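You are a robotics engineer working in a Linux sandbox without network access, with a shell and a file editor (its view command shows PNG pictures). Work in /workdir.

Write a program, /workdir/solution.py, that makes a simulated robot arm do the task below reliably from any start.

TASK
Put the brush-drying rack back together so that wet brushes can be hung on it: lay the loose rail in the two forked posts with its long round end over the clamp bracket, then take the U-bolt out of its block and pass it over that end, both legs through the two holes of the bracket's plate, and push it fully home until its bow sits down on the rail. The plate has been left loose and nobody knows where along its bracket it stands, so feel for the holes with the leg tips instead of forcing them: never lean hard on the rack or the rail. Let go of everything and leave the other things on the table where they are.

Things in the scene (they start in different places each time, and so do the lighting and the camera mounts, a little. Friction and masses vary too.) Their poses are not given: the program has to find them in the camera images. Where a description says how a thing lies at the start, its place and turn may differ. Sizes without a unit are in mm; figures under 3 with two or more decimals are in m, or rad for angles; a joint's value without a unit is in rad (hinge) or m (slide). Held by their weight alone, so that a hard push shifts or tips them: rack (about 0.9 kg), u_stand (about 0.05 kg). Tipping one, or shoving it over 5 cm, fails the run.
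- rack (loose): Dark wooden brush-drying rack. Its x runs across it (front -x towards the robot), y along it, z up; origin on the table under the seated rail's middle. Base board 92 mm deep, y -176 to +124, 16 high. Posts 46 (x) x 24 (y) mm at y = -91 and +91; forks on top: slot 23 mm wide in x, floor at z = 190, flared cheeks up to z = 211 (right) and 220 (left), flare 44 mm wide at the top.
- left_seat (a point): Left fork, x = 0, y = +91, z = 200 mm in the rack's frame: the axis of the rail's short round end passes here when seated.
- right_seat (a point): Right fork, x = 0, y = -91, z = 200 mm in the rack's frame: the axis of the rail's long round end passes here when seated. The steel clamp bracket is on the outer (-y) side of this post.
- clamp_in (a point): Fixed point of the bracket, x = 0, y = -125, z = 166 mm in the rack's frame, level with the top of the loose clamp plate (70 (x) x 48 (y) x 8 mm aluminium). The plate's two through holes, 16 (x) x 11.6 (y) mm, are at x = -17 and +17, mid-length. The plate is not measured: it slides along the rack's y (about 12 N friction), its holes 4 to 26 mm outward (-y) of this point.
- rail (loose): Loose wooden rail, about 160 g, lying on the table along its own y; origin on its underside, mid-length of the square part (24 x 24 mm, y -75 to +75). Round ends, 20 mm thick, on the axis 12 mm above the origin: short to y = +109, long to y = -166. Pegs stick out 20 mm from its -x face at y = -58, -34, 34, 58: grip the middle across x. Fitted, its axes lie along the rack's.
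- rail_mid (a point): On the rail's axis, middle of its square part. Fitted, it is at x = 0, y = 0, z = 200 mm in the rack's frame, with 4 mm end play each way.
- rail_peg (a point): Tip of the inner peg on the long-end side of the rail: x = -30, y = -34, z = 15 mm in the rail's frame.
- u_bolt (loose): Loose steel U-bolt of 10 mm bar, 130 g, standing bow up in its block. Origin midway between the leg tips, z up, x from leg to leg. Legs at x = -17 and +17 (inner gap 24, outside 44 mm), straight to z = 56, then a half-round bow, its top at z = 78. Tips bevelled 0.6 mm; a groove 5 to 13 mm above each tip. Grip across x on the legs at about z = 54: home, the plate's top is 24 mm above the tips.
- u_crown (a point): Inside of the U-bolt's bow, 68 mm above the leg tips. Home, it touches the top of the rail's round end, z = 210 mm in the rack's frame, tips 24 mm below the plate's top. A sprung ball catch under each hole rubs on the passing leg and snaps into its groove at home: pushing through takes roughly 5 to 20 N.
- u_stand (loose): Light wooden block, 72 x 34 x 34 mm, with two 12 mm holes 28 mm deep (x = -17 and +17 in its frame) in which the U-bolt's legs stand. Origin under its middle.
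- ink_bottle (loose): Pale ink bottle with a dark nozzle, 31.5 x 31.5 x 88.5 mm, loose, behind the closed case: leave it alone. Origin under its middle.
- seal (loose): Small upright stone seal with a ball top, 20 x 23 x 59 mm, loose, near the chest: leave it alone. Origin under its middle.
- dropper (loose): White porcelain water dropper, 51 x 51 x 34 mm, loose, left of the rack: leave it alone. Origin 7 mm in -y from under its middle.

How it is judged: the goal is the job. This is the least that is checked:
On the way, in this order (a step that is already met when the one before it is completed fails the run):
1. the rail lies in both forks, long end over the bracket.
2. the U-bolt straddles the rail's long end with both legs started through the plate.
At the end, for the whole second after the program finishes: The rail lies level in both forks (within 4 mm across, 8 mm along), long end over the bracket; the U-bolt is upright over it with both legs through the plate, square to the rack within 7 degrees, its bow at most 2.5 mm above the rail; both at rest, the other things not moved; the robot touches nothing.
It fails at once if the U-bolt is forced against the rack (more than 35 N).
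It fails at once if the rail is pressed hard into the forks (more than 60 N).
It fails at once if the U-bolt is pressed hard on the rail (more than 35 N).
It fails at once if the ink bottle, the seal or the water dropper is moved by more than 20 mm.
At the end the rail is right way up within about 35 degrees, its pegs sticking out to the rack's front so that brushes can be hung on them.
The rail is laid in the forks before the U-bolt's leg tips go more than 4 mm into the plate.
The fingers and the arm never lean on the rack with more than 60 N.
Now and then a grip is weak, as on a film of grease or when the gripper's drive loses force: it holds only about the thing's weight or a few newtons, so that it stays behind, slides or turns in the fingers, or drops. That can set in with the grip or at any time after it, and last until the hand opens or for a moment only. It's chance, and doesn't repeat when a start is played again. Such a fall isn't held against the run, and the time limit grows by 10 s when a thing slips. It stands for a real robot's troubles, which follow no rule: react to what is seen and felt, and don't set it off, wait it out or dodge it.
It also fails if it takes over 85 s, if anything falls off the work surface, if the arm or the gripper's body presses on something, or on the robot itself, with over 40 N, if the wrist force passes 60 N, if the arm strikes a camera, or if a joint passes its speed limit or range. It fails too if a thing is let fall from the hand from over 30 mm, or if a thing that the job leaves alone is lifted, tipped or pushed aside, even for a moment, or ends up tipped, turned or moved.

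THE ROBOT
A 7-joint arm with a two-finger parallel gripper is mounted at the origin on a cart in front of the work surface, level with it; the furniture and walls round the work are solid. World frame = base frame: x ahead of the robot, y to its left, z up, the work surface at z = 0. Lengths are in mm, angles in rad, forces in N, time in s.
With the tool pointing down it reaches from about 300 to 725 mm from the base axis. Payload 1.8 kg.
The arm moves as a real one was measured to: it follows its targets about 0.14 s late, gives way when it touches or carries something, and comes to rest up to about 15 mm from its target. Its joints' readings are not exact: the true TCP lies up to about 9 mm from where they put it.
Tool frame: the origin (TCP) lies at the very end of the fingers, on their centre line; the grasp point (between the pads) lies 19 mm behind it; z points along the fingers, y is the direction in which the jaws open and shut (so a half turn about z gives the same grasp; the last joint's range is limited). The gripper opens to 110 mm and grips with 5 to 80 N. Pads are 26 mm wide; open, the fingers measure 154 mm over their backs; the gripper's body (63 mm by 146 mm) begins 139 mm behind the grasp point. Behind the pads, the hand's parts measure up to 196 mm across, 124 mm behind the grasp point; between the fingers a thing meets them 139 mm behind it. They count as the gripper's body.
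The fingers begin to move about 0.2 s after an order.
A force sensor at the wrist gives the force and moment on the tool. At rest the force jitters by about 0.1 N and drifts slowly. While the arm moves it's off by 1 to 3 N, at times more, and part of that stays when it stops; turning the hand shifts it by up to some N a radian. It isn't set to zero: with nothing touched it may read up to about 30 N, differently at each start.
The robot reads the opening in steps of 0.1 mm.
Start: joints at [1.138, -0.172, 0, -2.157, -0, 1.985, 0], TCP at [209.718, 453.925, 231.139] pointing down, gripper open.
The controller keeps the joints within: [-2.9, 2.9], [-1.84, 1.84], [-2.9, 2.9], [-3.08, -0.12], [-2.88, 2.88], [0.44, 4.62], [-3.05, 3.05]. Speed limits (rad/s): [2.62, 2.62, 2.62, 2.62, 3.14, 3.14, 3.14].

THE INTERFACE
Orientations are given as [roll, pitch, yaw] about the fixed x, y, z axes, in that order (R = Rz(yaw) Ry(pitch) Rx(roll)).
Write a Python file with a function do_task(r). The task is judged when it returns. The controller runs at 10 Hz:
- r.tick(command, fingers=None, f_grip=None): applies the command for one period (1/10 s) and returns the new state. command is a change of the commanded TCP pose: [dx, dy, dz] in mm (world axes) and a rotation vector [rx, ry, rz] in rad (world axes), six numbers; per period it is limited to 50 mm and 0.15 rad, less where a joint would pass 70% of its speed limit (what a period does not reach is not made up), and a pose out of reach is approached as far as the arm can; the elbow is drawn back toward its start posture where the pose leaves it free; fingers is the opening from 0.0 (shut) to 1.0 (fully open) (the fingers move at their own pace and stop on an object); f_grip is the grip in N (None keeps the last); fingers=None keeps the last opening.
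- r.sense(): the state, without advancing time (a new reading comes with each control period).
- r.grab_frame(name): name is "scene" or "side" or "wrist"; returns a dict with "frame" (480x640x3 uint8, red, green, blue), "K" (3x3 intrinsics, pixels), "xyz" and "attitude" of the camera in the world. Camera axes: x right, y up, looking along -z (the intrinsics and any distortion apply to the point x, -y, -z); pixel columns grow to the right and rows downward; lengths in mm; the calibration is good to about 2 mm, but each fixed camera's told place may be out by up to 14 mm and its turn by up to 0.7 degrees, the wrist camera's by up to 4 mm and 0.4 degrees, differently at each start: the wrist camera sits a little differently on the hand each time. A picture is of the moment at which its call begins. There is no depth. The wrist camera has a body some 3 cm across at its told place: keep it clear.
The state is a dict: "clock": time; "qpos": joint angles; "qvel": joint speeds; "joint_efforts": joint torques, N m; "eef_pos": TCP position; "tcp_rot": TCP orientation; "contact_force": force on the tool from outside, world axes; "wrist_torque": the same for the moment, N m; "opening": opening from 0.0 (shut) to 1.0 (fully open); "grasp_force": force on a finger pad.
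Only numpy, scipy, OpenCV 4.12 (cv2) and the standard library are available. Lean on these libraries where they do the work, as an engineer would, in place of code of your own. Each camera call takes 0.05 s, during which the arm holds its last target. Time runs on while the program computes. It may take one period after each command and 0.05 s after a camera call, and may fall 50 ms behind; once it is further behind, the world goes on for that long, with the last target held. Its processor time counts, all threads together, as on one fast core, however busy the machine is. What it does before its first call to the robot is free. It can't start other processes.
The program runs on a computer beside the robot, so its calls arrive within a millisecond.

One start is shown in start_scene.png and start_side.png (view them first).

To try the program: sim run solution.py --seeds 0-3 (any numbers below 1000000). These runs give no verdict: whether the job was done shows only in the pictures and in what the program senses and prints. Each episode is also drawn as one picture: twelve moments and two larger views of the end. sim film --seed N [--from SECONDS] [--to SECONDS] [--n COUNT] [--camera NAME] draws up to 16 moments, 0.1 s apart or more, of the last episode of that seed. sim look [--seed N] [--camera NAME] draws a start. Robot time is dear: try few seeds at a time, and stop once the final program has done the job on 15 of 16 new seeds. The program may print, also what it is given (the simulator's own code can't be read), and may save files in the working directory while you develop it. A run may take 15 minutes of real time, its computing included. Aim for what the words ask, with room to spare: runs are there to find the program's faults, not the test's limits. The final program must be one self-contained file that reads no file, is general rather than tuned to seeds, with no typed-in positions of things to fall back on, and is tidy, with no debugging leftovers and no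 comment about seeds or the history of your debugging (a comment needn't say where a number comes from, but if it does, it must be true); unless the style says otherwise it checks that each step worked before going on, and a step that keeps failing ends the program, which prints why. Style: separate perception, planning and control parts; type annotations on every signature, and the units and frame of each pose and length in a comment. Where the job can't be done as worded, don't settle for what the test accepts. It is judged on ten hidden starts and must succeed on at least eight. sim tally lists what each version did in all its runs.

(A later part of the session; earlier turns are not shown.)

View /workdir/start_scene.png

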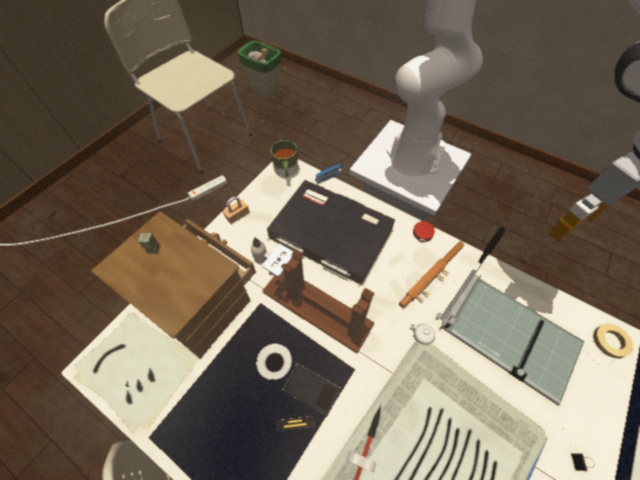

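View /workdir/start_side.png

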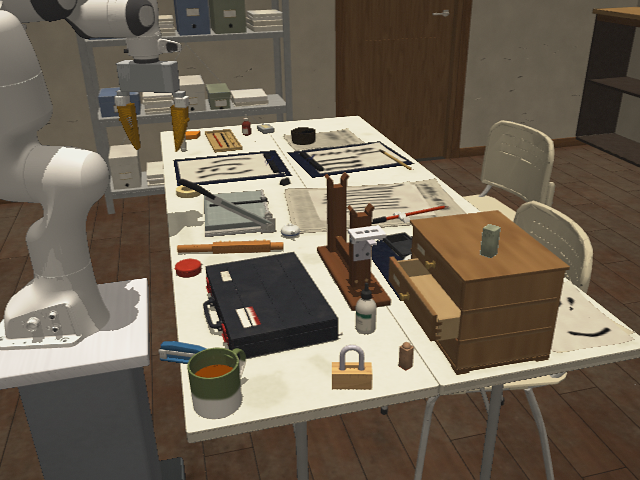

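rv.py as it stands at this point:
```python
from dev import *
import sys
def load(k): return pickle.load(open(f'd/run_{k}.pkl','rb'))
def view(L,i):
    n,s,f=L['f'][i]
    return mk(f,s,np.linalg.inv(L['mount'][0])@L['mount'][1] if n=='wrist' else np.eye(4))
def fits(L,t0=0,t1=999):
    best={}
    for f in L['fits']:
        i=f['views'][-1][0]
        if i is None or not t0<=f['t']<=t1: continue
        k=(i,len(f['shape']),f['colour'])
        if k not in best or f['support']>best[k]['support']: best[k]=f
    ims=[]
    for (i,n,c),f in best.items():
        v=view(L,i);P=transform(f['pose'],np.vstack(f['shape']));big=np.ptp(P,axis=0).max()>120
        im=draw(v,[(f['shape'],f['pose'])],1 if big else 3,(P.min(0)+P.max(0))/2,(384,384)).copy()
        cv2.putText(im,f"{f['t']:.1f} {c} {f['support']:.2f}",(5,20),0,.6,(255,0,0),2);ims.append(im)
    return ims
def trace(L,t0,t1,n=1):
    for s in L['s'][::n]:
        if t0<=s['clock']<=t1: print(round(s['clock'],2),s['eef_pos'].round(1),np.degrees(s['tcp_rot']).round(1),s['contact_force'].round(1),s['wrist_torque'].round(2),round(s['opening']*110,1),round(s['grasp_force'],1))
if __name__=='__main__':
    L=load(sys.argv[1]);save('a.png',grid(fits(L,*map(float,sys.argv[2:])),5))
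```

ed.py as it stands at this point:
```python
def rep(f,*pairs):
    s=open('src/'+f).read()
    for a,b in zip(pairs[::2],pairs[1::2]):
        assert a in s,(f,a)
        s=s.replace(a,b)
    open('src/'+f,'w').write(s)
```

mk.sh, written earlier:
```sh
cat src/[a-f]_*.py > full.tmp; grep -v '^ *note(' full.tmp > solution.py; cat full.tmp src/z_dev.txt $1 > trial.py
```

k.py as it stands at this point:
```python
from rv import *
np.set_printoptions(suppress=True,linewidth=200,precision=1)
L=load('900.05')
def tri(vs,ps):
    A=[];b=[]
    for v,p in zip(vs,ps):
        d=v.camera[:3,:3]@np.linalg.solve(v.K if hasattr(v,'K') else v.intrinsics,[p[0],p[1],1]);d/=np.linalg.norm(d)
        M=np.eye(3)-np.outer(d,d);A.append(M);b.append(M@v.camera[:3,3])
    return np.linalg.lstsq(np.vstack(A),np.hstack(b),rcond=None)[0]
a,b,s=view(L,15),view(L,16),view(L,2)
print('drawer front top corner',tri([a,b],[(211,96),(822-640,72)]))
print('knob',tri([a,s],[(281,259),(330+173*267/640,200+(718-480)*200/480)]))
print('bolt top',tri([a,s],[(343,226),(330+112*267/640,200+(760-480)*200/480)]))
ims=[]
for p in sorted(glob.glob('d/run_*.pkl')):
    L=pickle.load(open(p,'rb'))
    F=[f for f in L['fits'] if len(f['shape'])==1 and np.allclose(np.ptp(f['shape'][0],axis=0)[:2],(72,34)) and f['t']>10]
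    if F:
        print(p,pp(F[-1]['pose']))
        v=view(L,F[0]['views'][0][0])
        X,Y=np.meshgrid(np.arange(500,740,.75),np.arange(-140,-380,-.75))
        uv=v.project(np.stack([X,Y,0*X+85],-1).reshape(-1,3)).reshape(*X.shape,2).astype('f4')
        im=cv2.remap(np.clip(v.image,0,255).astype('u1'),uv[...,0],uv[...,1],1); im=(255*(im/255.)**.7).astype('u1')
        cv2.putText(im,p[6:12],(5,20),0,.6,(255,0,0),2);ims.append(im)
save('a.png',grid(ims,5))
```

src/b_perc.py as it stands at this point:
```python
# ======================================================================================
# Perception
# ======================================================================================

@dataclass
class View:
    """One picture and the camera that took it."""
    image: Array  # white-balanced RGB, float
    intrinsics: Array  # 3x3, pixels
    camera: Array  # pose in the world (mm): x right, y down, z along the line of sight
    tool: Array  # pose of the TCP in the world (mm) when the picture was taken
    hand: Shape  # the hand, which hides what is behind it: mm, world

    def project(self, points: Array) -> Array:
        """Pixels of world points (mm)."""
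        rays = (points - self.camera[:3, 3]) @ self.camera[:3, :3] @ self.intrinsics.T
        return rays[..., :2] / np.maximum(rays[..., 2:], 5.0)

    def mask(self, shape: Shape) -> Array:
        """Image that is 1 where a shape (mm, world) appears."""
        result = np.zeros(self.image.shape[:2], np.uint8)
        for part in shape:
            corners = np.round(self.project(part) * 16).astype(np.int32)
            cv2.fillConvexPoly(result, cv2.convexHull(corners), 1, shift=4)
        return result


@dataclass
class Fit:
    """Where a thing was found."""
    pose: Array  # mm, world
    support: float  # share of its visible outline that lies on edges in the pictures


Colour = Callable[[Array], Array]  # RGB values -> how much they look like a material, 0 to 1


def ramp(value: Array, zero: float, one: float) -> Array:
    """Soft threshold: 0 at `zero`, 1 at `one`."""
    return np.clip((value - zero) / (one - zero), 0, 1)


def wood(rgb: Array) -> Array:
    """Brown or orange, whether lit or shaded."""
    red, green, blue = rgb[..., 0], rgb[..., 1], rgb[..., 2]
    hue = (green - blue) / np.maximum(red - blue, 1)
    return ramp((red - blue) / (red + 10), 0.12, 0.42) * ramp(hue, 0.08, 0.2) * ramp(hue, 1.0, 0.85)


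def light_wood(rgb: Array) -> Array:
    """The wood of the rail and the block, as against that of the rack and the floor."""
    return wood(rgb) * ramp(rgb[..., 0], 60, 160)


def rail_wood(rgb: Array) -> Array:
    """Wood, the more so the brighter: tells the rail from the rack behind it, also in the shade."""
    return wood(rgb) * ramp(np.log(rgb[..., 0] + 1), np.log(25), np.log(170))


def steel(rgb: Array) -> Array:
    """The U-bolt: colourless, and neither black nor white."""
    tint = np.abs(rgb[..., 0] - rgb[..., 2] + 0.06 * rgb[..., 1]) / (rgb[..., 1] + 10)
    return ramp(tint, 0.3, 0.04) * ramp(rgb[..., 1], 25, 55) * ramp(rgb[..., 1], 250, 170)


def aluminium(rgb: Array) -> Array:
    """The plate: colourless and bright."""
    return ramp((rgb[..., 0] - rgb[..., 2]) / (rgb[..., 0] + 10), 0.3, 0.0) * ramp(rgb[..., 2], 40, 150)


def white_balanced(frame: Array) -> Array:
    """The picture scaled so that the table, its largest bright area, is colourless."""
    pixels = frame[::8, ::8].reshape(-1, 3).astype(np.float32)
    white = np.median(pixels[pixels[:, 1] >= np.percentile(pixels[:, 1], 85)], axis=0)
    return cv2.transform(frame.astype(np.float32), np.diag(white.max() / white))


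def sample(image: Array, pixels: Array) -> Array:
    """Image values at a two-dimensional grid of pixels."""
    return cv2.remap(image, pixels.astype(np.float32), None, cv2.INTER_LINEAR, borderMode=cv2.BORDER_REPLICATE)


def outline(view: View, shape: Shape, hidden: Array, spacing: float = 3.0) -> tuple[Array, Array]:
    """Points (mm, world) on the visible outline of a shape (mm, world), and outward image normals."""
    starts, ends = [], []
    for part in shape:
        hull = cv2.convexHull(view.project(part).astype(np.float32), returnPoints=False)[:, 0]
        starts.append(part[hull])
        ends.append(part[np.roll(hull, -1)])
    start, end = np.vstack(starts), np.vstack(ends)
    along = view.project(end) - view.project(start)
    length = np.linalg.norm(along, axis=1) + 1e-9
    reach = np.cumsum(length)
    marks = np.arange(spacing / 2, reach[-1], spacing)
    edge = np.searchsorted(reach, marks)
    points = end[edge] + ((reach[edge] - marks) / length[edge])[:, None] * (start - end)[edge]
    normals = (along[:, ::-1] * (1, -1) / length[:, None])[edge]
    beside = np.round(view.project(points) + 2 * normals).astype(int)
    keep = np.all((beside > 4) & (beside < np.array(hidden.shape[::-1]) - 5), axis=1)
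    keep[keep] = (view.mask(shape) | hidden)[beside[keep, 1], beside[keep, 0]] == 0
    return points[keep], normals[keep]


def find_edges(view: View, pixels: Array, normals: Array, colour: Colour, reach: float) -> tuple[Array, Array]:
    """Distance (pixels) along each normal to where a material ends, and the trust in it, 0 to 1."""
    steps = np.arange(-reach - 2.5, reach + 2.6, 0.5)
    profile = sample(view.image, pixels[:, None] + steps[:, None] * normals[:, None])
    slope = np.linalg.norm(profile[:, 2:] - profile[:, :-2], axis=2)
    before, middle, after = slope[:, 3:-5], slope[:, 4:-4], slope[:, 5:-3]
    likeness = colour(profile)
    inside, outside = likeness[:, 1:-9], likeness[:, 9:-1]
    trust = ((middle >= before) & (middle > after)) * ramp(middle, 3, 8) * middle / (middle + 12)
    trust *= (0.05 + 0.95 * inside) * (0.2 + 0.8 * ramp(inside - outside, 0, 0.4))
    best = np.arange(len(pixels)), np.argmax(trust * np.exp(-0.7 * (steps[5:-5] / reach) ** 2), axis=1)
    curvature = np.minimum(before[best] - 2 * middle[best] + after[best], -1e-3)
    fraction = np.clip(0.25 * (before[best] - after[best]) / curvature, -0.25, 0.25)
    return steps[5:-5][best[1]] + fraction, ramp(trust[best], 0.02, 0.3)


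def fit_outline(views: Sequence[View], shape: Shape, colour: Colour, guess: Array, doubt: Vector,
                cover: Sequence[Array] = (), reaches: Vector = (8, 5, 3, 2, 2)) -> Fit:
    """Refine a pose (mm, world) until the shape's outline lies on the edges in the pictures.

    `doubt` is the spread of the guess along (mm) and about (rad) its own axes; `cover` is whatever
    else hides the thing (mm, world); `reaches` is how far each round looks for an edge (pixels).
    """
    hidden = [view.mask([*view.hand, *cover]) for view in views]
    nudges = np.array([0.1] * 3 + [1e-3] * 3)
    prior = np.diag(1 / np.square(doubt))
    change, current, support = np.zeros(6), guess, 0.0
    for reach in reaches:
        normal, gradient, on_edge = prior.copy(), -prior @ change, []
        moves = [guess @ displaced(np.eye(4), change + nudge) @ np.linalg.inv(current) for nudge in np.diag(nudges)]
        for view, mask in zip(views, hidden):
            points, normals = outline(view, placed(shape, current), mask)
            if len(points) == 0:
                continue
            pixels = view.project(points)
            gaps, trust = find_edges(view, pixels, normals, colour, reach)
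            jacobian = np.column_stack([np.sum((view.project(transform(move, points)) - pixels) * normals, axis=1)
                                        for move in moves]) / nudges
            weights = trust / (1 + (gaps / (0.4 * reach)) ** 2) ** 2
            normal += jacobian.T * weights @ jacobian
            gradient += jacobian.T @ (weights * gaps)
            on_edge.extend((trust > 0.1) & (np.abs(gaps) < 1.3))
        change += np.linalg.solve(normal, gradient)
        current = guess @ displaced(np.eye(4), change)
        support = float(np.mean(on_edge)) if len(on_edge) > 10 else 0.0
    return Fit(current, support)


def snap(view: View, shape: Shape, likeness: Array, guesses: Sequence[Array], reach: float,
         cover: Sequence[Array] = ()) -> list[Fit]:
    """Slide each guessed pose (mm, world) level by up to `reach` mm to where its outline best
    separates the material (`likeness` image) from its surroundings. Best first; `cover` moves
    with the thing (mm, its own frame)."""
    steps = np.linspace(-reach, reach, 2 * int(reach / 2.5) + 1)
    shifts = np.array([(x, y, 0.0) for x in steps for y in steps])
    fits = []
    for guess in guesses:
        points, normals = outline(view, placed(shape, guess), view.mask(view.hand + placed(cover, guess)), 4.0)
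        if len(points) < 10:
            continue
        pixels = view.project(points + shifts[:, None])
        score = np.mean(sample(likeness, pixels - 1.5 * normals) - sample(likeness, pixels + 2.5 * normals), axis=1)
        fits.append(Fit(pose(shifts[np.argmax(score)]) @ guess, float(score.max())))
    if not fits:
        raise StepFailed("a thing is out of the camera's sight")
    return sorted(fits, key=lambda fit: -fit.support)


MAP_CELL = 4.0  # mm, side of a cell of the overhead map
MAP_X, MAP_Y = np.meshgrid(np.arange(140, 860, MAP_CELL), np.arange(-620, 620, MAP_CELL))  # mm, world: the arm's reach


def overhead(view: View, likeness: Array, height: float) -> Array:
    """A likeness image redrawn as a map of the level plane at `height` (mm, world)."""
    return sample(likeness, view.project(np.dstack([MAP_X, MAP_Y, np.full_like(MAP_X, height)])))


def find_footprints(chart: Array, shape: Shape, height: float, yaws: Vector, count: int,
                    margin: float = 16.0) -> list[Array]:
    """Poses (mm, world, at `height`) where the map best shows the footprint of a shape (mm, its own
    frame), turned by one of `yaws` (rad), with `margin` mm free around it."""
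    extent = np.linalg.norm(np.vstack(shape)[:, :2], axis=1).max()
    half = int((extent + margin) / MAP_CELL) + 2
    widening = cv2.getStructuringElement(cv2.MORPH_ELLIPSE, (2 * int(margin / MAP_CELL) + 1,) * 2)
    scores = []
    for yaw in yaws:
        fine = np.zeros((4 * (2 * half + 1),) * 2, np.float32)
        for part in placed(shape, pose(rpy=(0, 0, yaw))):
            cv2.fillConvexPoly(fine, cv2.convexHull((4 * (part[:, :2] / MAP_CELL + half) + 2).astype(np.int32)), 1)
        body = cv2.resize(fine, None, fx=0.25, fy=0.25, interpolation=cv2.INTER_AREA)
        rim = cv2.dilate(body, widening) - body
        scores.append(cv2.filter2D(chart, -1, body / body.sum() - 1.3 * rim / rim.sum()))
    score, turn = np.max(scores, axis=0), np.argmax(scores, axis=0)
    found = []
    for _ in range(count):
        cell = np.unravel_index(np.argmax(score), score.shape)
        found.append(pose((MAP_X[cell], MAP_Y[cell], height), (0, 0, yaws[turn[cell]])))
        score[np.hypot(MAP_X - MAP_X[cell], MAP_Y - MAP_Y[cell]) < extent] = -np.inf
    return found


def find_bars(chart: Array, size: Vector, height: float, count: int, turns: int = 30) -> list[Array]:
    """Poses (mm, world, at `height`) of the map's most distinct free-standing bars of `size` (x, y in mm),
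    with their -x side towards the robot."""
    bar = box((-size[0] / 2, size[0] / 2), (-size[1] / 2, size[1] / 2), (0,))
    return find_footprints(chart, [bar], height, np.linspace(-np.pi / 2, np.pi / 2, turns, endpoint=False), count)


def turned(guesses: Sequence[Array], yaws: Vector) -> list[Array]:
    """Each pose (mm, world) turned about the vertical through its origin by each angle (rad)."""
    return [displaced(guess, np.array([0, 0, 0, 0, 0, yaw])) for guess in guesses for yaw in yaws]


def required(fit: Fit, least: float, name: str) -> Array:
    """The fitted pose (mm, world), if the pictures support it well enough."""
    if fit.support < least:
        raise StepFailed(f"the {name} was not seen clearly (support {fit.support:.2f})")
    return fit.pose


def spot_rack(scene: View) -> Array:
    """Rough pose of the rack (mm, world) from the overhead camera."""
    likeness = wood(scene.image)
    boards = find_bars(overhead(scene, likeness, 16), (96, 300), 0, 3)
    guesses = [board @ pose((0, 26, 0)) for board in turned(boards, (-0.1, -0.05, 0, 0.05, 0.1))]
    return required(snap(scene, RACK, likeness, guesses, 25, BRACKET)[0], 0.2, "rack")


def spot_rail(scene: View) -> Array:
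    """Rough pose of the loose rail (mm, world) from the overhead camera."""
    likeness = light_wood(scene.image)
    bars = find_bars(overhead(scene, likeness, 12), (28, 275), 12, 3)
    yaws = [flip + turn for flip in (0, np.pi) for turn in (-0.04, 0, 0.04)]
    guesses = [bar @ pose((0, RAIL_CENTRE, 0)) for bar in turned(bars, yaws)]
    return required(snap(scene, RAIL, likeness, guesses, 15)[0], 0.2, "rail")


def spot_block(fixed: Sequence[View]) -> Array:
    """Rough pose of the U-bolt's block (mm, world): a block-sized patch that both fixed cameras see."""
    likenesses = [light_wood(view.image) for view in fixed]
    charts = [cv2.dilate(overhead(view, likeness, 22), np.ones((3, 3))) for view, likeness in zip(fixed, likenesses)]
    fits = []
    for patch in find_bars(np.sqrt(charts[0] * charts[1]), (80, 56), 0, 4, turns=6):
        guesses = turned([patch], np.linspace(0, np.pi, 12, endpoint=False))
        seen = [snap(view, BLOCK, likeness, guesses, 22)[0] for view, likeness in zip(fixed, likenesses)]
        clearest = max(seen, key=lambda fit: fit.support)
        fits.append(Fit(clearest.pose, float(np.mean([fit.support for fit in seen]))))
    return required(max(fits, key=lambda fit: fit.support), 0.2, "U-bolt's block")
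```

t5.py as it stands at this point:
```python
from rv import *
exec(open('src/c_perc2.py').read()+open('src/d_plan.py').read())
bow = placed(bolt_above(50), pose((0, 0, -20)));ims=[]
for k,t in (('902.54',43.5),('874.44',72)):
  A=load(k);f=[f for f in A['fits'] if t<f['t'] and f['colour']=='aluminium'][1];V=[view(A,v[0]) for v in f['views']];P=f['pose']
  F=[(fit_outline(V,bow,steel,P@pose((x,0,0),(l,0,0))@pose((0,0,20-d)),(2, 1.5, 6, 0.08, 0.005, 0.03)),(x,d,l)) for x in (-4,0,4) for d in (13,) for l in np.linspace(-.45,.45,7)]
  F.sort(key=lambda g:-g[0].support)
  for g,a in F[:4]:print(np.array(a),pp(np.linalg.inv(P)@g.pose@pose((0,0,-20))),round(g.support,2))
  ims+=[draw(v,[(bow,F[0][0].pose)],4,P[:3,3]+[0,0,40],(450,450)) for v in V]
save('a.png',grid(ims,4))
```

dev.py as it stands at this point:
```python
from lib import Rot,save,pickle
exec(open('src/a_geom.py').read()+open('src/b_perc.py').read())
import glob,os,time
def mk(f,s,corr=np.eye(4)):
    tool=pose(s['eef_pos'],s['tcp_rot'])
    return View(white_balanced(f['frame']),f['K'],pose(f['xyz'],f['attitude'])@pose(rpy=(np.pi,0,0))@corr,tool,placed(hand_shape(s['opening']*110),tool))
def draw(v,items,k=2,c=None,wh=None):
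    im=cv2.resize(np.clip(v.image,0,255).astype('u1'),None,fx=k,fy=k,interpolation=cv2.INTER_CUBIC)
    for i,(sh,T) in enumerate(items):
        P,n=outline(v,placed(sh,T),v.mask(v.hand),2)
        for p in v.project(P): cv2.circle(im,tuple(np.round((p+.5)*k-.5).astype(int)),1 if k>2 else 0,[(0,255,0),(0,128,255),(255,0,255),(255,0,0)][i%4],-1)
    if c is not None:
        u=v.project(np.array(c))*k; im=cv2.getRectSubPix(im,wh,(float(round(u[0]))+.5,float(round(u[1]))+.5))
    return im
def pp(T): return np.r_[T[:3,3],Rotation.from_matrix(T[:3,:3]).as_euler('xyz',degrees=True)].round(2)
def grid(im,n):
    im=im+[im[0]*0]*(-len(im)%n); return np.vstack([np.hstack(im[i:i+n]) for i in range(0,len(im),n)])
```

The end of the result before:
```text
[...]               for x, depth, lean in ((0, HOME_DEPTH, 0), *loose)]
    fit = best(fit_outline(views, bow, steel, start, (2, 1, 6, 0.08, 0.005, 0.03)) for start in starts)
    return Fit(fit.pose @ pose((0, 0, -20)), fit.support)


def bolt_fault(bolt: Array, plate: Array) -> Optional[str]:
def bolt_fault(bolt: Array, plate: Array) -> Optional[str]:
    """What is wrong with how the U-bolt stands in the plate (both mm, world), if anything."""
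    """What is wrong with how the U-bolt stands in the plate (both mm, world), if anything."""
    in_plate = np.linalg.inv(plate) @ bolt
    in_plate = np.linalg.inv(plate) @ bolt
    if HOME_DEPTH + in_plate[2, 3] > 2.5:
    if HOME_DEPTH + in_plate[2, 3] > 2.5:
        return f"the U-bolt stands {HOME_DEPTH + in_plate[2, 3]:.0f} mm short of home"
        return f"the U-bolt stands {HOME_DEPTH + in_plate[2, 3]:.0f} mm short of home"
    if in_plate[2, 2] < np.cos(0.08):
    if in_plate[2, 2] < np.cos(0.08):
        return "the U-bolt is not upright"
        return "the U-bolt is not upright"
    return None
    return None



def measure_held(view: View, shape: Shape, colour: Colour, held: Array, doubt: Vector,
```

```bash
cd /workdir && sh mk.sh stop1.py; sim run trial.py --seeds 301-302 2>&1 | tail -60
```

```text
seed 301: ran (55.08 s, 0.78 s of it while the program computed)
  peaks (forces smoothed over 0.04 s; joint_speed as a share of its limit): {'wrist_N': 4.19, 'joint_speed': 0.59}
  printed:
    5.2 plate [  -0.3 -138.4  168.3   -0.    -0.    -0.1] 0.97
    11.5 held [ 14.4  -0.   -8.5 179.3  -0.   90.1] 0.96
    Try 1 at laying the rail failed at 13.6 s: the grip was weak.
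    14.1 left behind [426.8 194.7  13.8   0.2  -1.1 -93.6] 0.98
    19.8 held [ 13.6  -0.2 -10.8 178.1  -0.   90.4] 0.94
    21.1 held [ 13.7  -0.2 -10.6 178.3  -0.1  90.4] 0.94
    23.5 held [ 13.6  -0.3  -9.8 178.8  -0.1  90.4] 0.8
    24.3 held [ 13.6  -0.3  -9.9 178.6  -0.1  90.3] 0.8
    26.9 touch 2.84 [-0.5 -0.   4.1]
    28.9 rail [ -0.7   0.5 199.2  -0.1   2.8   0.4] 0.94
    34.1 bolt [-0.3  0.   6.  -0.6 -0.   0.1] 0.82
    37.7 shortfall -0.08 [ 0.2  0.4 -0.3] [ 497.7 -318.9    5.4    0.3   -0.5   13.2]
    38.9 held [  1.2  -0.1  37.  179.9   0.  -89.4] 0.83
    42.1 held [   1.2    0.1   35.8 -179.8    0.   -89.8] 0.96
    42.1 plate [ 0.7  1.1  0.4 -0.  -0.  -0. ] 0.93
    46.1 held [   1.2    0.1   35.8 -179.8    0.   -89.8] 0.79
    46.1 touch -0.46 [ 0.2 -0.2  2.1]
    47.2 sank [-1.1  0.5 -2.7  0.   0.2  0.3] [-0.  -0.2  0.2]
    47.9 held [   1.2    0.1   35.9 -179.8    0.   -89.8] 0.85
    47.9 in 11.25 [-0.2  0.2 -0.4]
    49.3  h 24.59 [-1.   0.1  2.6]
    50.0  h 23.93 [-0.  -0.1  0.8]
    53.7 inspect [  0.6  -0.  -23.5  -0.1   0.    0.4] 0.71
    53.7 rail [  0.9   1.9 199.7   0.4   2.2  -0.2] 0.76
    Done: the rail lies in the forks, rolled 2 degrees, and the U-bolt is home with its tips 23.5 mm below the plate's top.
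    WEAK 10.9 26.9 62 27.30706321796731
    log 899.71
seed 302: ran (29.33 s, 0.58 s of it while the program computed)
  peaks (forces smoothed over 0.04 s; joint_speed as a share of its limit): {'wrist_N': 4.28, 'joint_speed': 0.57}
  printed:
    5.0 plate [  -0.6 -140.6  168.8   -0.     0.    -0.1] 0.79
    11.4 held [ 14.    0.3  -7.4 179.9  -0.   90.1] 0.98
    12.7 held [  14.     0.3   -6.9 -179.9    0.    90.1] 0.98
    15.0 held [ 13.9   0.1  -7.2 179.7   0.   90.2] 0.82
    15.8 held [ 13.9   0.1  -7.1 179.7   0.   90.1] 0.82
    18.6 touch -2.07 [-0.9 -0.1  3.9]
    20.7 rail [ -2.    0.2 196.9  -0.2  -3.4  -0.1] 0.89
    25.9 bolt [ 0.1 -0.   6.   0.1  0.  -0. ] 0.03
    Try 1 at starting the U-bolt failed at 25.8 s: the U-bolt was not seen clearly (support 0.03).
    28.0 bolt [ 0.  0.  6. -0.  0.  0.] 0.01
    Try 2 at starting the U-bolt failed at 27.9 s: the U-bolt was not seen clearly (support 0.01).
    Stopped: starting the U-bolt failed 2 times.
    log 899.94
seed 301 drawn, picture: /workdir/pics/film_96_301.png
seed 302 drawn, picture: /workdir/pics/film_96_302.png
2 run
```

```bash
cd /workdir && sed -n '/^class Cameras/,/^# ====/p' solution.py; cat > k.py <<'E'
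from rv import *
np.set_printoptions(suppress=True,linewidth=200,precision=2)
for p in sorted(glob.glob('d/run_*.pkl')):
    L=pickle.load(open(p,'rb'))
    best={}
    for f in L['fits']:
        if f['colour']=='steel':
            i=f['views'][-1][0]
            if i not in best or f['support']>best[i]['support']: best[i]=f
    ks=list(best)
    for i in ks[:1]+ks[-1:]:
        f=best[i];v=view(L,i);fr=L['f'][i][2]['frame'].astype('f4')
        px=fr[::8,::8].reshape(-1,3);w=np.median(px[px[:,1]>=np.percentile(px[:,1],85)],0)
        u=px[px.max(1)<250];w2=np.median(u[u[:,1]>=np.percentile(u[:,1],85)],0)
        body=np.median(fr[465:478,150:490].reshape(-1,3),0)
        P=transform(f['pose'],np.array([(17*np.cos(a),0,56+17*np.sin(a)) for a in np.linspace(1,2.1,9)]))
        c=sample(fr,v.project(P)[None])[0].mean(0)
        r=lambda c:round(float(c[0]/c[2]),2)
        print(p[6:12],i,'sup %.2f'%f['support'],'table',w,r(w),'unclip',r(w2),'body',body,r(body),'bolt',r(c),'| /table %.2f /unclip %.2f /body %.2f'%(r(c)/r(w),r(c)/r(w2),r(c)/r(body)))
E
python3 k.py; ls d | grep -v run_ | head -5; ls d | wc -l
```

```text
class Cameras:
    """Takes pictures, and corrects the wrist camera's mount by the fingertips that it sees."""

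    def __init__(self, robot: Any) -> None:
        self.robot = robot
        state, shot = robot.sense(), robot.grab_frame("wrist")
        tool = pose(state["eef_pos"], state["tcp_rot"])
        self.told_mount = np.linalg.inv(tool) @ self.told_pose(shot)  # mm, tool frame
        self.mount = self.told_mount  # mm, tool frame

    @staticmethod
    def told_pose(shot: dict[str, Any]) -> Array:
        """The camera's stated pose (mm, world), with z along the line of sight."""
        return pose(shot["xyz"], shot["attitude"]) @ pose(rpy=(np.pi, 0, 0))

    def look(self, name: str = "wrist") -> View:
        """Take a picture."""
        state, shot = self.robot.sense(), self.robot.grab_frame(name)
        camera, tool = self.told_pose(shot), pose(state["eef_pos"], state["tcp_rot"])
        if name == "wrist":
            tool = camera @ np.linalg.inv(self.told_mount)
            camera = tool @ self.mount
        hand = placed(hand_shape(state["opening"] * FULL_OPENING), tool)
        return View(white_balanced(shot["frame"]), shot["K"], camera, tool, hand)

    def calibrate(self, views: Sequence[View]) -> None:
        """Correct the mount, and these wrist views of the fully open fingers with it."""
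        roots = [np.array([(x, side * y, z) for y, z in ((54, -38), (79, -38), (105, -120), (54, -120))
                           for x in (-15, 15)]) for side in (-1, 1)]  # mm, tool frame: beyond the wedges
        in_tool = [View(view.image, view.intrinsics, self.told_mount, np.eye(4), roots) for view in views]
        fit = fit_outline(in_tool, fingertip_shape(FULL_OPENING), wood, np.eye(4), (3, 3, 3, 0.001, 0.001, 0.004),
                          reaches=(14, 10, 6, 3, 2, 2))
        self.mount = np.linalg.inv(required(fit, 0.5, "gripper")) @ self.told_mount
        for view in views:
            view.camera = view.tool @ self.mount


# ======================================================================================
870.02 16 sup 0.87 table [239. 237. 220.] 1.09 unclip 1.09 body [89. 86. 81.] 1.1 bolt 1.08 | /table 0.99 /unclip 0.99 /body 0.98
870.02 24 sup 0.78 table [242. 238. 222.] 1.09 unclip 1.09 body [98. 96. 91.] 1.08 bolt 1.11 | /table 1.02 /unclip 1.02 /body 1.03
871.64 12 sup 0.83 table [241. 240. 224.] 1.08 unclip 1.08 body [54. 52. 49.] 1.1 bolt 1.13 | /table 1.05 /unclip 1.05 /body 1.03
871.64 18 sup 0.64 table [240. 240. 229.] 1.05 unclip 1.05 body [53. 51. 49.] 1.08 bolt 1.13 | /table 1.08 /unclip 1.08 /body 1.05
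873.56 12 sup 0.84 table [247. 241. 226.] 1.09 unclip 1.09 body [72. 68. 65.] 1.11 bolt 1.11 | /table 1.02 /unclip 1.02 /body 1.00
873.56 18 sup 0.73 table [246. 238. 222.] 1.11 unclip 1.1 body [72. 68. 65.] 1.11 bolt 1.1 | /table 0.99 /unclip 1.00 /body 0.99
874.44 20 sup 0.87 table [235. 225. 190.] 1.24 unclip 1.24 body [73. 69. 62.] 1.18 bolt 1.14 | /table 0.92 /unclip 0.92 /body 0.97
874.44 33 sup 0.29 table [246. 239. 212.] 1.16 unclip 1.16 body [89. 84. 76.] 1.17 bolt 2.29 | /table 1.97 /unclip 1.97 /body 1.96
875.12 13 sup 0.81 table [186. 175. 149.] 1.25 unclip 1.25 body [114. 110. 102.] 1.12 bolt 1.12 | /table 0.90 /unclip 0.90 /body 1.00
875.12 19 sup 0.65 table [244. 238. 221.] 1.1 unclip 1.1 body [184. 178. 165.] 1.12 bolt 1.05 | /table 0.95 /unclip 0.95 /body 0.94
877.45 12 sup 0.76 table [239. 242. 227.] 1.05 unclip 1.05 body [69. 63. 56.] 1.23 bolt 1.21 | /table 1.15 /unclip 1.15 /body 0.98
877.45 30 sup 0.34 table [240. 243. 230.] 1.04 unclip 1.04 body [69. 63. 55.] 1.25 bolt 1.28 | /table 1.23 /unclip 1.23 /body 1.02
879.36 12 sup 0.84 table [228. 230. 219.] 1.04 unclip 1.04 body [52. 49. 47.] 1.11 bolt 1.16 | /table 1.12 /unclip 1.12 /body 1.05
879.36 19 sup 0.85 table [239. 239. 224.] 1.07 unclip 1.07 body [61. 59. 55.] 1.11 bolt 1.1 | /table 1.03 /unclip 1.03 /body 0.99
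880.49 14 sup 0.79 table [238. 230. 205.] 1.16 unclip 1.16 body [54. 52. 49.] 1.1 bolt 1.14 | /table 0.98 /unclip 0.98 /body 1.04
880.49 21 sup 0.80 table [245. 239. 220.] 1.11 unclip 1.11 body [62. 60. 56.] 1.11 bolt 1.15 | /table 1.04 /unclip 1.04 /body 1.04
881.84 13 sup 0.73 table [230. 230. 209.] 1.1 unclip 1.1 body [69. 66. 63.] 1.1 bolt 1.1 | /table 1.00 /unclip 1.00 /body 1.00
881.84 19 sup 0.70 table [243. 240. 225.] 1.08 unclip 1.08 body [79. 77. 72.] 1.1 bolt 1.1 | /table 1.02 /unclip 1.02 /body 1.00
887.71 12 sup 0.82 table [245. 241. 226.] 1.08 unclip 1.08 body [83. 82. 78.] 1.06 bolt 1.07 | /table 0.99 /unclip 0.99 /body 1.01
887.71 22 sup 0.74 table [243. 239. 223.] 1.09 unclip 1.09 body [84. 83. 79.] 1.06 bolt 1.08 | /table 0.99 /unclip 0.99 /body 1.02
888.34 12 sup 0.89 table [242. 237. 220.] 1.1 unclip 1.1 body [74. 72. 70.] 1.06 bolt 1.11 | /table 1.01 /unclip 1.01 /body 1.05
888.34 22 sup 0.86 table [243. 238. 221.] 1.1 unclip 1.1 body [76. 74. 72.] 1.06 bolt 1.09 | /table 0.99 /unclip 0.99 /body 1.03
891.02 12 sup 0.78 table [239. 230. 203.] 1.18 unclip 1.18 body [66. 62. 58.] 1.14 bolt 1.2 | /table 1.02 /unclip 1.02 /body 1.05
891.02 22 sup 0.74 table [242. 234. 210.] 1.15 unclip 1.15 body [76. 72. 66.] 1.15 bolt 1.17 | /table 1.02 /unclip 1.02 /body 1.02
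892.64 12 sup 0.84 table [243. 238. 218.] 1.11 unclip 1.12 body [67. 65. 60.] 1.12 bolt 1.14 | /table 1.03 /unclip 1.02 /body 1.02
892.64 16 sup 0.81 table [244. 239. 220.] 1.11 unclip 1.11 body [73. 71. 66.] 1.11 bolt 1.13 | /table 1.02 /unclip 1.02 /body 1.02
898.28 21 sup 0.77 table [240. 242. 232.] 1.03 unclip 1.03 body [63. 61. 56.] 1.12 bolt 1.12 | /table 1.09 /unclip 1.09 /body 1.00
898.28 26 sup 0.77 table [239. 241. 235.] 1.02 unclip 1.02 body [62. 60. 56.] 1.11 bolt 1.09 | /table 1.07 /unclip 1.07 /body 0.98
898.44 21 sup 0.78 table [240. 244. 230.] 1.04 unclip 1.04 body [53. 50. 46.] 1.15 bolt 1.19 | /table 1.14 /unclip 1.14 /body 1.03
898.44 26 sup 0.69 table [239. 243. 229.] 1.04 unclip 1.04 body [51. 48. 44.] 1.16 bolt 1.19 | /table 1.14 /unclip 1.14 /body 1.03
899.71 16 sup 0.82 table [241. 232. 205.] 1.18 unclip 1.18 body [70. 66. 61.] 1.15 bolt 1.2 | /table 1.02 /unclip 1.02 /body 1.04
899.71 22 sup 0.71 table [244. 236. 212.] 1.15 unclip 1.15 body [80. 75. 69.] 1.16 bolt 1.15 | /table 1.00 /unclip 1.00 /body 0.99
899.94 13 sup 0.08 table [231. 235. 232.] 1.0 unclip 1.0 body [63. 58. 50.] 1.26 bolt 1.29 | /table 1.29 /unclip 1.29 /body 1.02
899.94 15 sup 0.05 table [231. 236. 233.] 0.99 unclip 0.99 body [63. 59. 51.] 1.24 bolt 1.27 | /table 1.28 /unclip 1.28 /body 1.02
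900.05 6 sup 0.82 table [242. 239. 221.] 1.1 unclip 1.1 body [64. 62. 59.] 1.08 bolt 1.06 | /table 0.96 /unclip 0.96 /body 0.98
900.05 9 sup 0.88 table [243. 239. 222.] 1.09 unclip 1.09 body [66. 64. 60.] 1.1 bolt 1.06 | /table 0.97 /unclip 0.97 /body 0.96
902.54 12 sup 0.85 table [239. 241. 234.] 1.02 unclip 1.02 body [56. 54. 53.] 1.06 bolt 1.07 | /table 1.05 /unclip 1.05 /body 1.01
902.54 22 sup 0.73 table [240. 240. 227.] 1.06 unclip 1.06 body [56. 55. 54.] 1.04 bolt 1.24 | /table 1.17 /unclip 1.17 /body 1.19
907.32 12 sup 0.76 table [210. 213. 210.] 1.0 unclip 1.0 body [48. 48. 45.] 1.07 bolt 1.1 | /table 1.10 /unclip 1.10 /body 1.03
907.32 24 sup 0.45 table [241. 242. 236.] 1.02 unclip 1.02 body [66. 65. 62.] 1.06 bolt 0.97 | /table 0.95 /unclip 0.95 /body 0.92
907.35 12 sup 0.68 table [248. 240. 214.] 1.16 unclip 1.16 body [97. 90. 81.] 1.2 bolt 1.2 | /table 1.03 /unclip 1.03 /body 1.00
907.35 30 sup 0.34 table [245. 235. 207.] 1.18 unclip 1.19 body [100.  92.  82.] 1.22 bolt 1.28 | /table 1.08 /unclip 1.08 /body 1.05
p1.pkl
st_866.475.pkl
st_871.644.pkl
st_873.560.pkl
st_874.444.pkl
38
```

```bash
cd /workdir && set -e; python3 - <<'E'
from ed import rep
rep('b_perc.py','''def white_balanced(frame: Array) -> Array:
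    """The picture scaled so that the table, its largest bright area, is colourless."""
    pixels = frame[::8, ::8].reshape(-1, 3).astype(np.float32)
    white = np.median(pixels[pixels[:, 1] >= np.percentile(pixels[:, 1], 85)], axis=0)
    return cv2.transform(frame.astype(np.float32), np.diag(white.max() / white))
''','''def white_balanced(frame: Array, from_wrist: bool) -> Array:
    """The picture scaled so that a neutral surface is colourless: the gripper's grey body along
    the bottom of a wrist picture, otherwise the table, the largest bright area."""
    if from_wrist:
        neutral = frame[-14:-2, 150:-150].reshape(-1, 3)
    else:
        pixels = frame[::8, ::8].reshape(-1, 3)
        neutral = pixels[pixels[:, 1] >= np.percentile(pixels[:, 1], 85)]
    tint = np.median(neutral, axis=0)
    return cv2.transform(frame.astype(np.float32), np.diag(tint.max() / tint))
''')
rep('c_perc2.py','white_balanced(shot["frame"])','white_balanced(shot["frame"], name == "wrist")')
E
sed -i "s/def mk(f,s,corr=np.eye(4)):/def mk(f,s,corr=np.eye(4),w=False):/; s/white_balanced(f\['frame'\])/white_balanced(f['frame'],w)/" dev.py
cat > k.py <<'E'
from rv import *
import collections
np.set_printoptions(suppress=True,linewidth=200,precision=2)
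R=collections.defaultdict(list)
for p in sorted(glob.glob('d/run_*.pkl')):
    L=pickle.load(open(p,'rb'));best={}
    for f in L['fits']:
        i=f['views'][-1][0]
        k=(i,len(f['shape']),f['colour'],len(f['views']))
        if k not in best or f['support']>best[k]['support']: best[k]=f
    for k,f in best.items():
        out=[]
        for w in (False,True):
            vs=[View(white_balanced(L['f'][3+n if i is None else i][2]['frame'],w),L['f'][3][2]['K'],c,t,h) for n,(i,c,t,h) in enumerate(f['views'])]
            out.append(fit_outline(vs,f['shape'],globals()[f['colour']],f['pose']@pose((.7,.7,0)),(3,3,3,.003,.003,.02),f['cover']))
        R[k[1:]].append((out[0].support,out[1].support,drift(out[0].pose,out[1].pose)))
        if out[1].support<out[0].support-.07 or p[6:12]=='899.94' and k[2]!='rail_wood' or R[k[1:]][-1][2]>1.2: print(p[6:12],k,np.array(R[k[1:]][-1]))
for k,v in R.items():
    v=np.array(v);print(k,len(v),'mean',v.mean(0),'p10',np.percentile(v[:,:2],10,axis=0),'maxdrift %.1f'%v[:,2].max())
L=load('899.71');pl=max([f for f in L['fits'] if f['t']>52 and f['colour']=='aluminium'],key=lambda f:f['support'])['pose']
for f in L['fits']:
    if f['t']>52 and f['colour']in('steel','aluminium'): print(f['colour'],pp(np.linalg.inv(pl)@f['pose']@pose((0,0,-20*(f['colour']=='steel')))),round(f['support'],2))
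ims=[cv2.resize(cv2.imread(f'pics/film_{n}_301.png')[850:925,900:975,::-1],None,fx=7,fy=7,interpolation=cv2.INTER_CUBIC) for n in (94,96)]
save('a.png',np.hstack(ims))
E
python3 k.py
```

View /workdir/a.png

```text
875.12 (13, 10, 'steel', 1) [0.77 0.8  1.41]
875.12 (19, 10, 'steel', 2) [0.63 0.55 0.06]
877.45 (13, 1, 'wood', 1) [0.8  0.72 0.34]
877.45 (18, 10, 'steel', 2) [0.34 0.23 0.15]
877.45 (24, 10, 'steel', 2) [0.36 0.23 0.33]
877.45 (26, 10, 'steel', 1) [0.81 0.61 1.  ]
877.45 (30, 10, 'steel', 2) [0.36 0.24 0.31]
898.44 (20, 1, 'wood', 1) [0.96 0.68 0.24]
899.71 (17, 10, 'steel', 1) [0.83 0.74 0.09]
899.94 (None, 2, 'wood', 2) [0.92 0.91 0.38]
899.94 (4, 12, 'wood', 2) [0.93 0.83 0.72]
899.94 (4, 5, 'aluminium', 1) [0.77 0.85 0.32]
899.94 (5, 6, 'wood', 1) [1.   1.   0.05]
899.94 (6, 6, 'wood', 1) [0.96 0.96 0.03]
899.94 (12, 1, 'wood', 1) [0.99 0.86 0.13]
899.94 (13, 1, 'wood', 1) [0.95 0.82 0.07]
899.94 (13, 10, 'steel', 1) [0.1  0.32 2.13]
899.94 (14, 1, 'wood', 1) [1.   0.92 0.09]
899.94 (15, 1, 'wood', 1) [0.93 0.82 0.03]
899.94 (15, 10, 'steel', 1) [0.09 0.37 2.04]
907.35 (20, 10, 'steel', 2) [0.12 0.11 1.86]
(2, 'wood', 2) 21 mean [0.95 0.95 0.08] p10 [0.92 0.91] maxdrift 0.9
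(12, 'wood', 2) 23 mean [0.93 0.92 0.09] p10 [0.91 0.87] maxdrift 0.7
(5, 'aluminium', 1) 37 mean [0.9  0.9  0.09] p10 [0.77 0.76] maxdrift 0.8
(6, 'wood', 1) 56 mean [0.96 0.96 0.03] p10 [0.94 0.94] maxdrift 0.3
(6, 'rail_wood', 1) 86 mean [0.9  0.9  0.06] p10 [0.79 0.81] maxdrift 0.6
(1, 'wood', 1) 60 mean [0.9  0.88 0.05] p10 [0.81 0.8 ] maxdrift 0.3
(10, 'steel', 1) 80 mean [0.83 0.83 0.28] p10 [0.77 0.76] maxdrift 2.1
(5, 'aluminium', 2) 26 mean [0.81 0.81 0.08] p10 [0.7 0.7] maxdrift 0.4
(10, 'steel', 2) 52 mean [0.51 0.5  0.26] p10 [0.25 0.23] maxdrift 1.9
(6, 'rail_wood', 2) 20 mean [0.84 0.84 0.06] p10 [0.75 0.75] maxdrift 0.4
(2, 'rail_wood', 2) 5 mean [0.74 0.74 0.07] p10 [0.44 0.44] maxdrift 0.2
(6, 'wood', 2) 1 mean [0.85 0.85 0.  ] p10 [0.85 0.85] maxdrift 0.0
aluminium [ 0.01 -0.45  1.59  0.    0.    0.11] 0.82
aluminium [ 0.  0.  0.  0.  0. -0.] 0.93
aluminium [-0.01  0.02 -0.03 -0.   -0.    0.  ] 0.93
steel [  0.6   -0.03 -23.52  -0.07   0.03   0.44] 0.71
steel [ -4.95  -4.66 -11.47 -21.45   0.21   0.61] 0.08
steel [ -5.64  -2.02 -15.69  -8.09  -0.14  -0.75] 0.37
steel [ -3.67  -0.92 -16.62  -1.55  -0.02  -2.46] 0.56
steel [ -4.81   1.31 -11.01   7.8    0.01  -0.13] 0.24
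steel [ -4.48   6.21 -15.08  21.73  -0.01   0.  ] 0.06
steel [  0.69  -5.85 -14.83 -21.34   0.13   0.3 ] 0.15
steel [ -0.07  -2.08 -13.29  -8.32  -0.15  -0.98] 0.36
steel [  0.27   0.08 -18.67  -0.52   0.02   0.42] 0.69
steel [  0.07   1.61 -11.54   8.56  -0.01  -0.01] 0.33
steel [  1.39   7.89 -19.21  22.69  -0.22   0.62] 0.17
steel [  2.53  -6.29 -14.7  -23.01   0.18   0.52] 0.2
steel [  3.35  -2.18 -14.95  -8.24  -0.08  -0.5 ] 0.35
steel [  3.37  -0.46 -20.44  -0.81   0.02   1.98] 0.59
steel [  3.09   1.79 -12.34   8.7   -0.1    0.52] 0.24
steel [  2.62   6.12 -15.25  21.91   0.25  -0.71] 0.14
```

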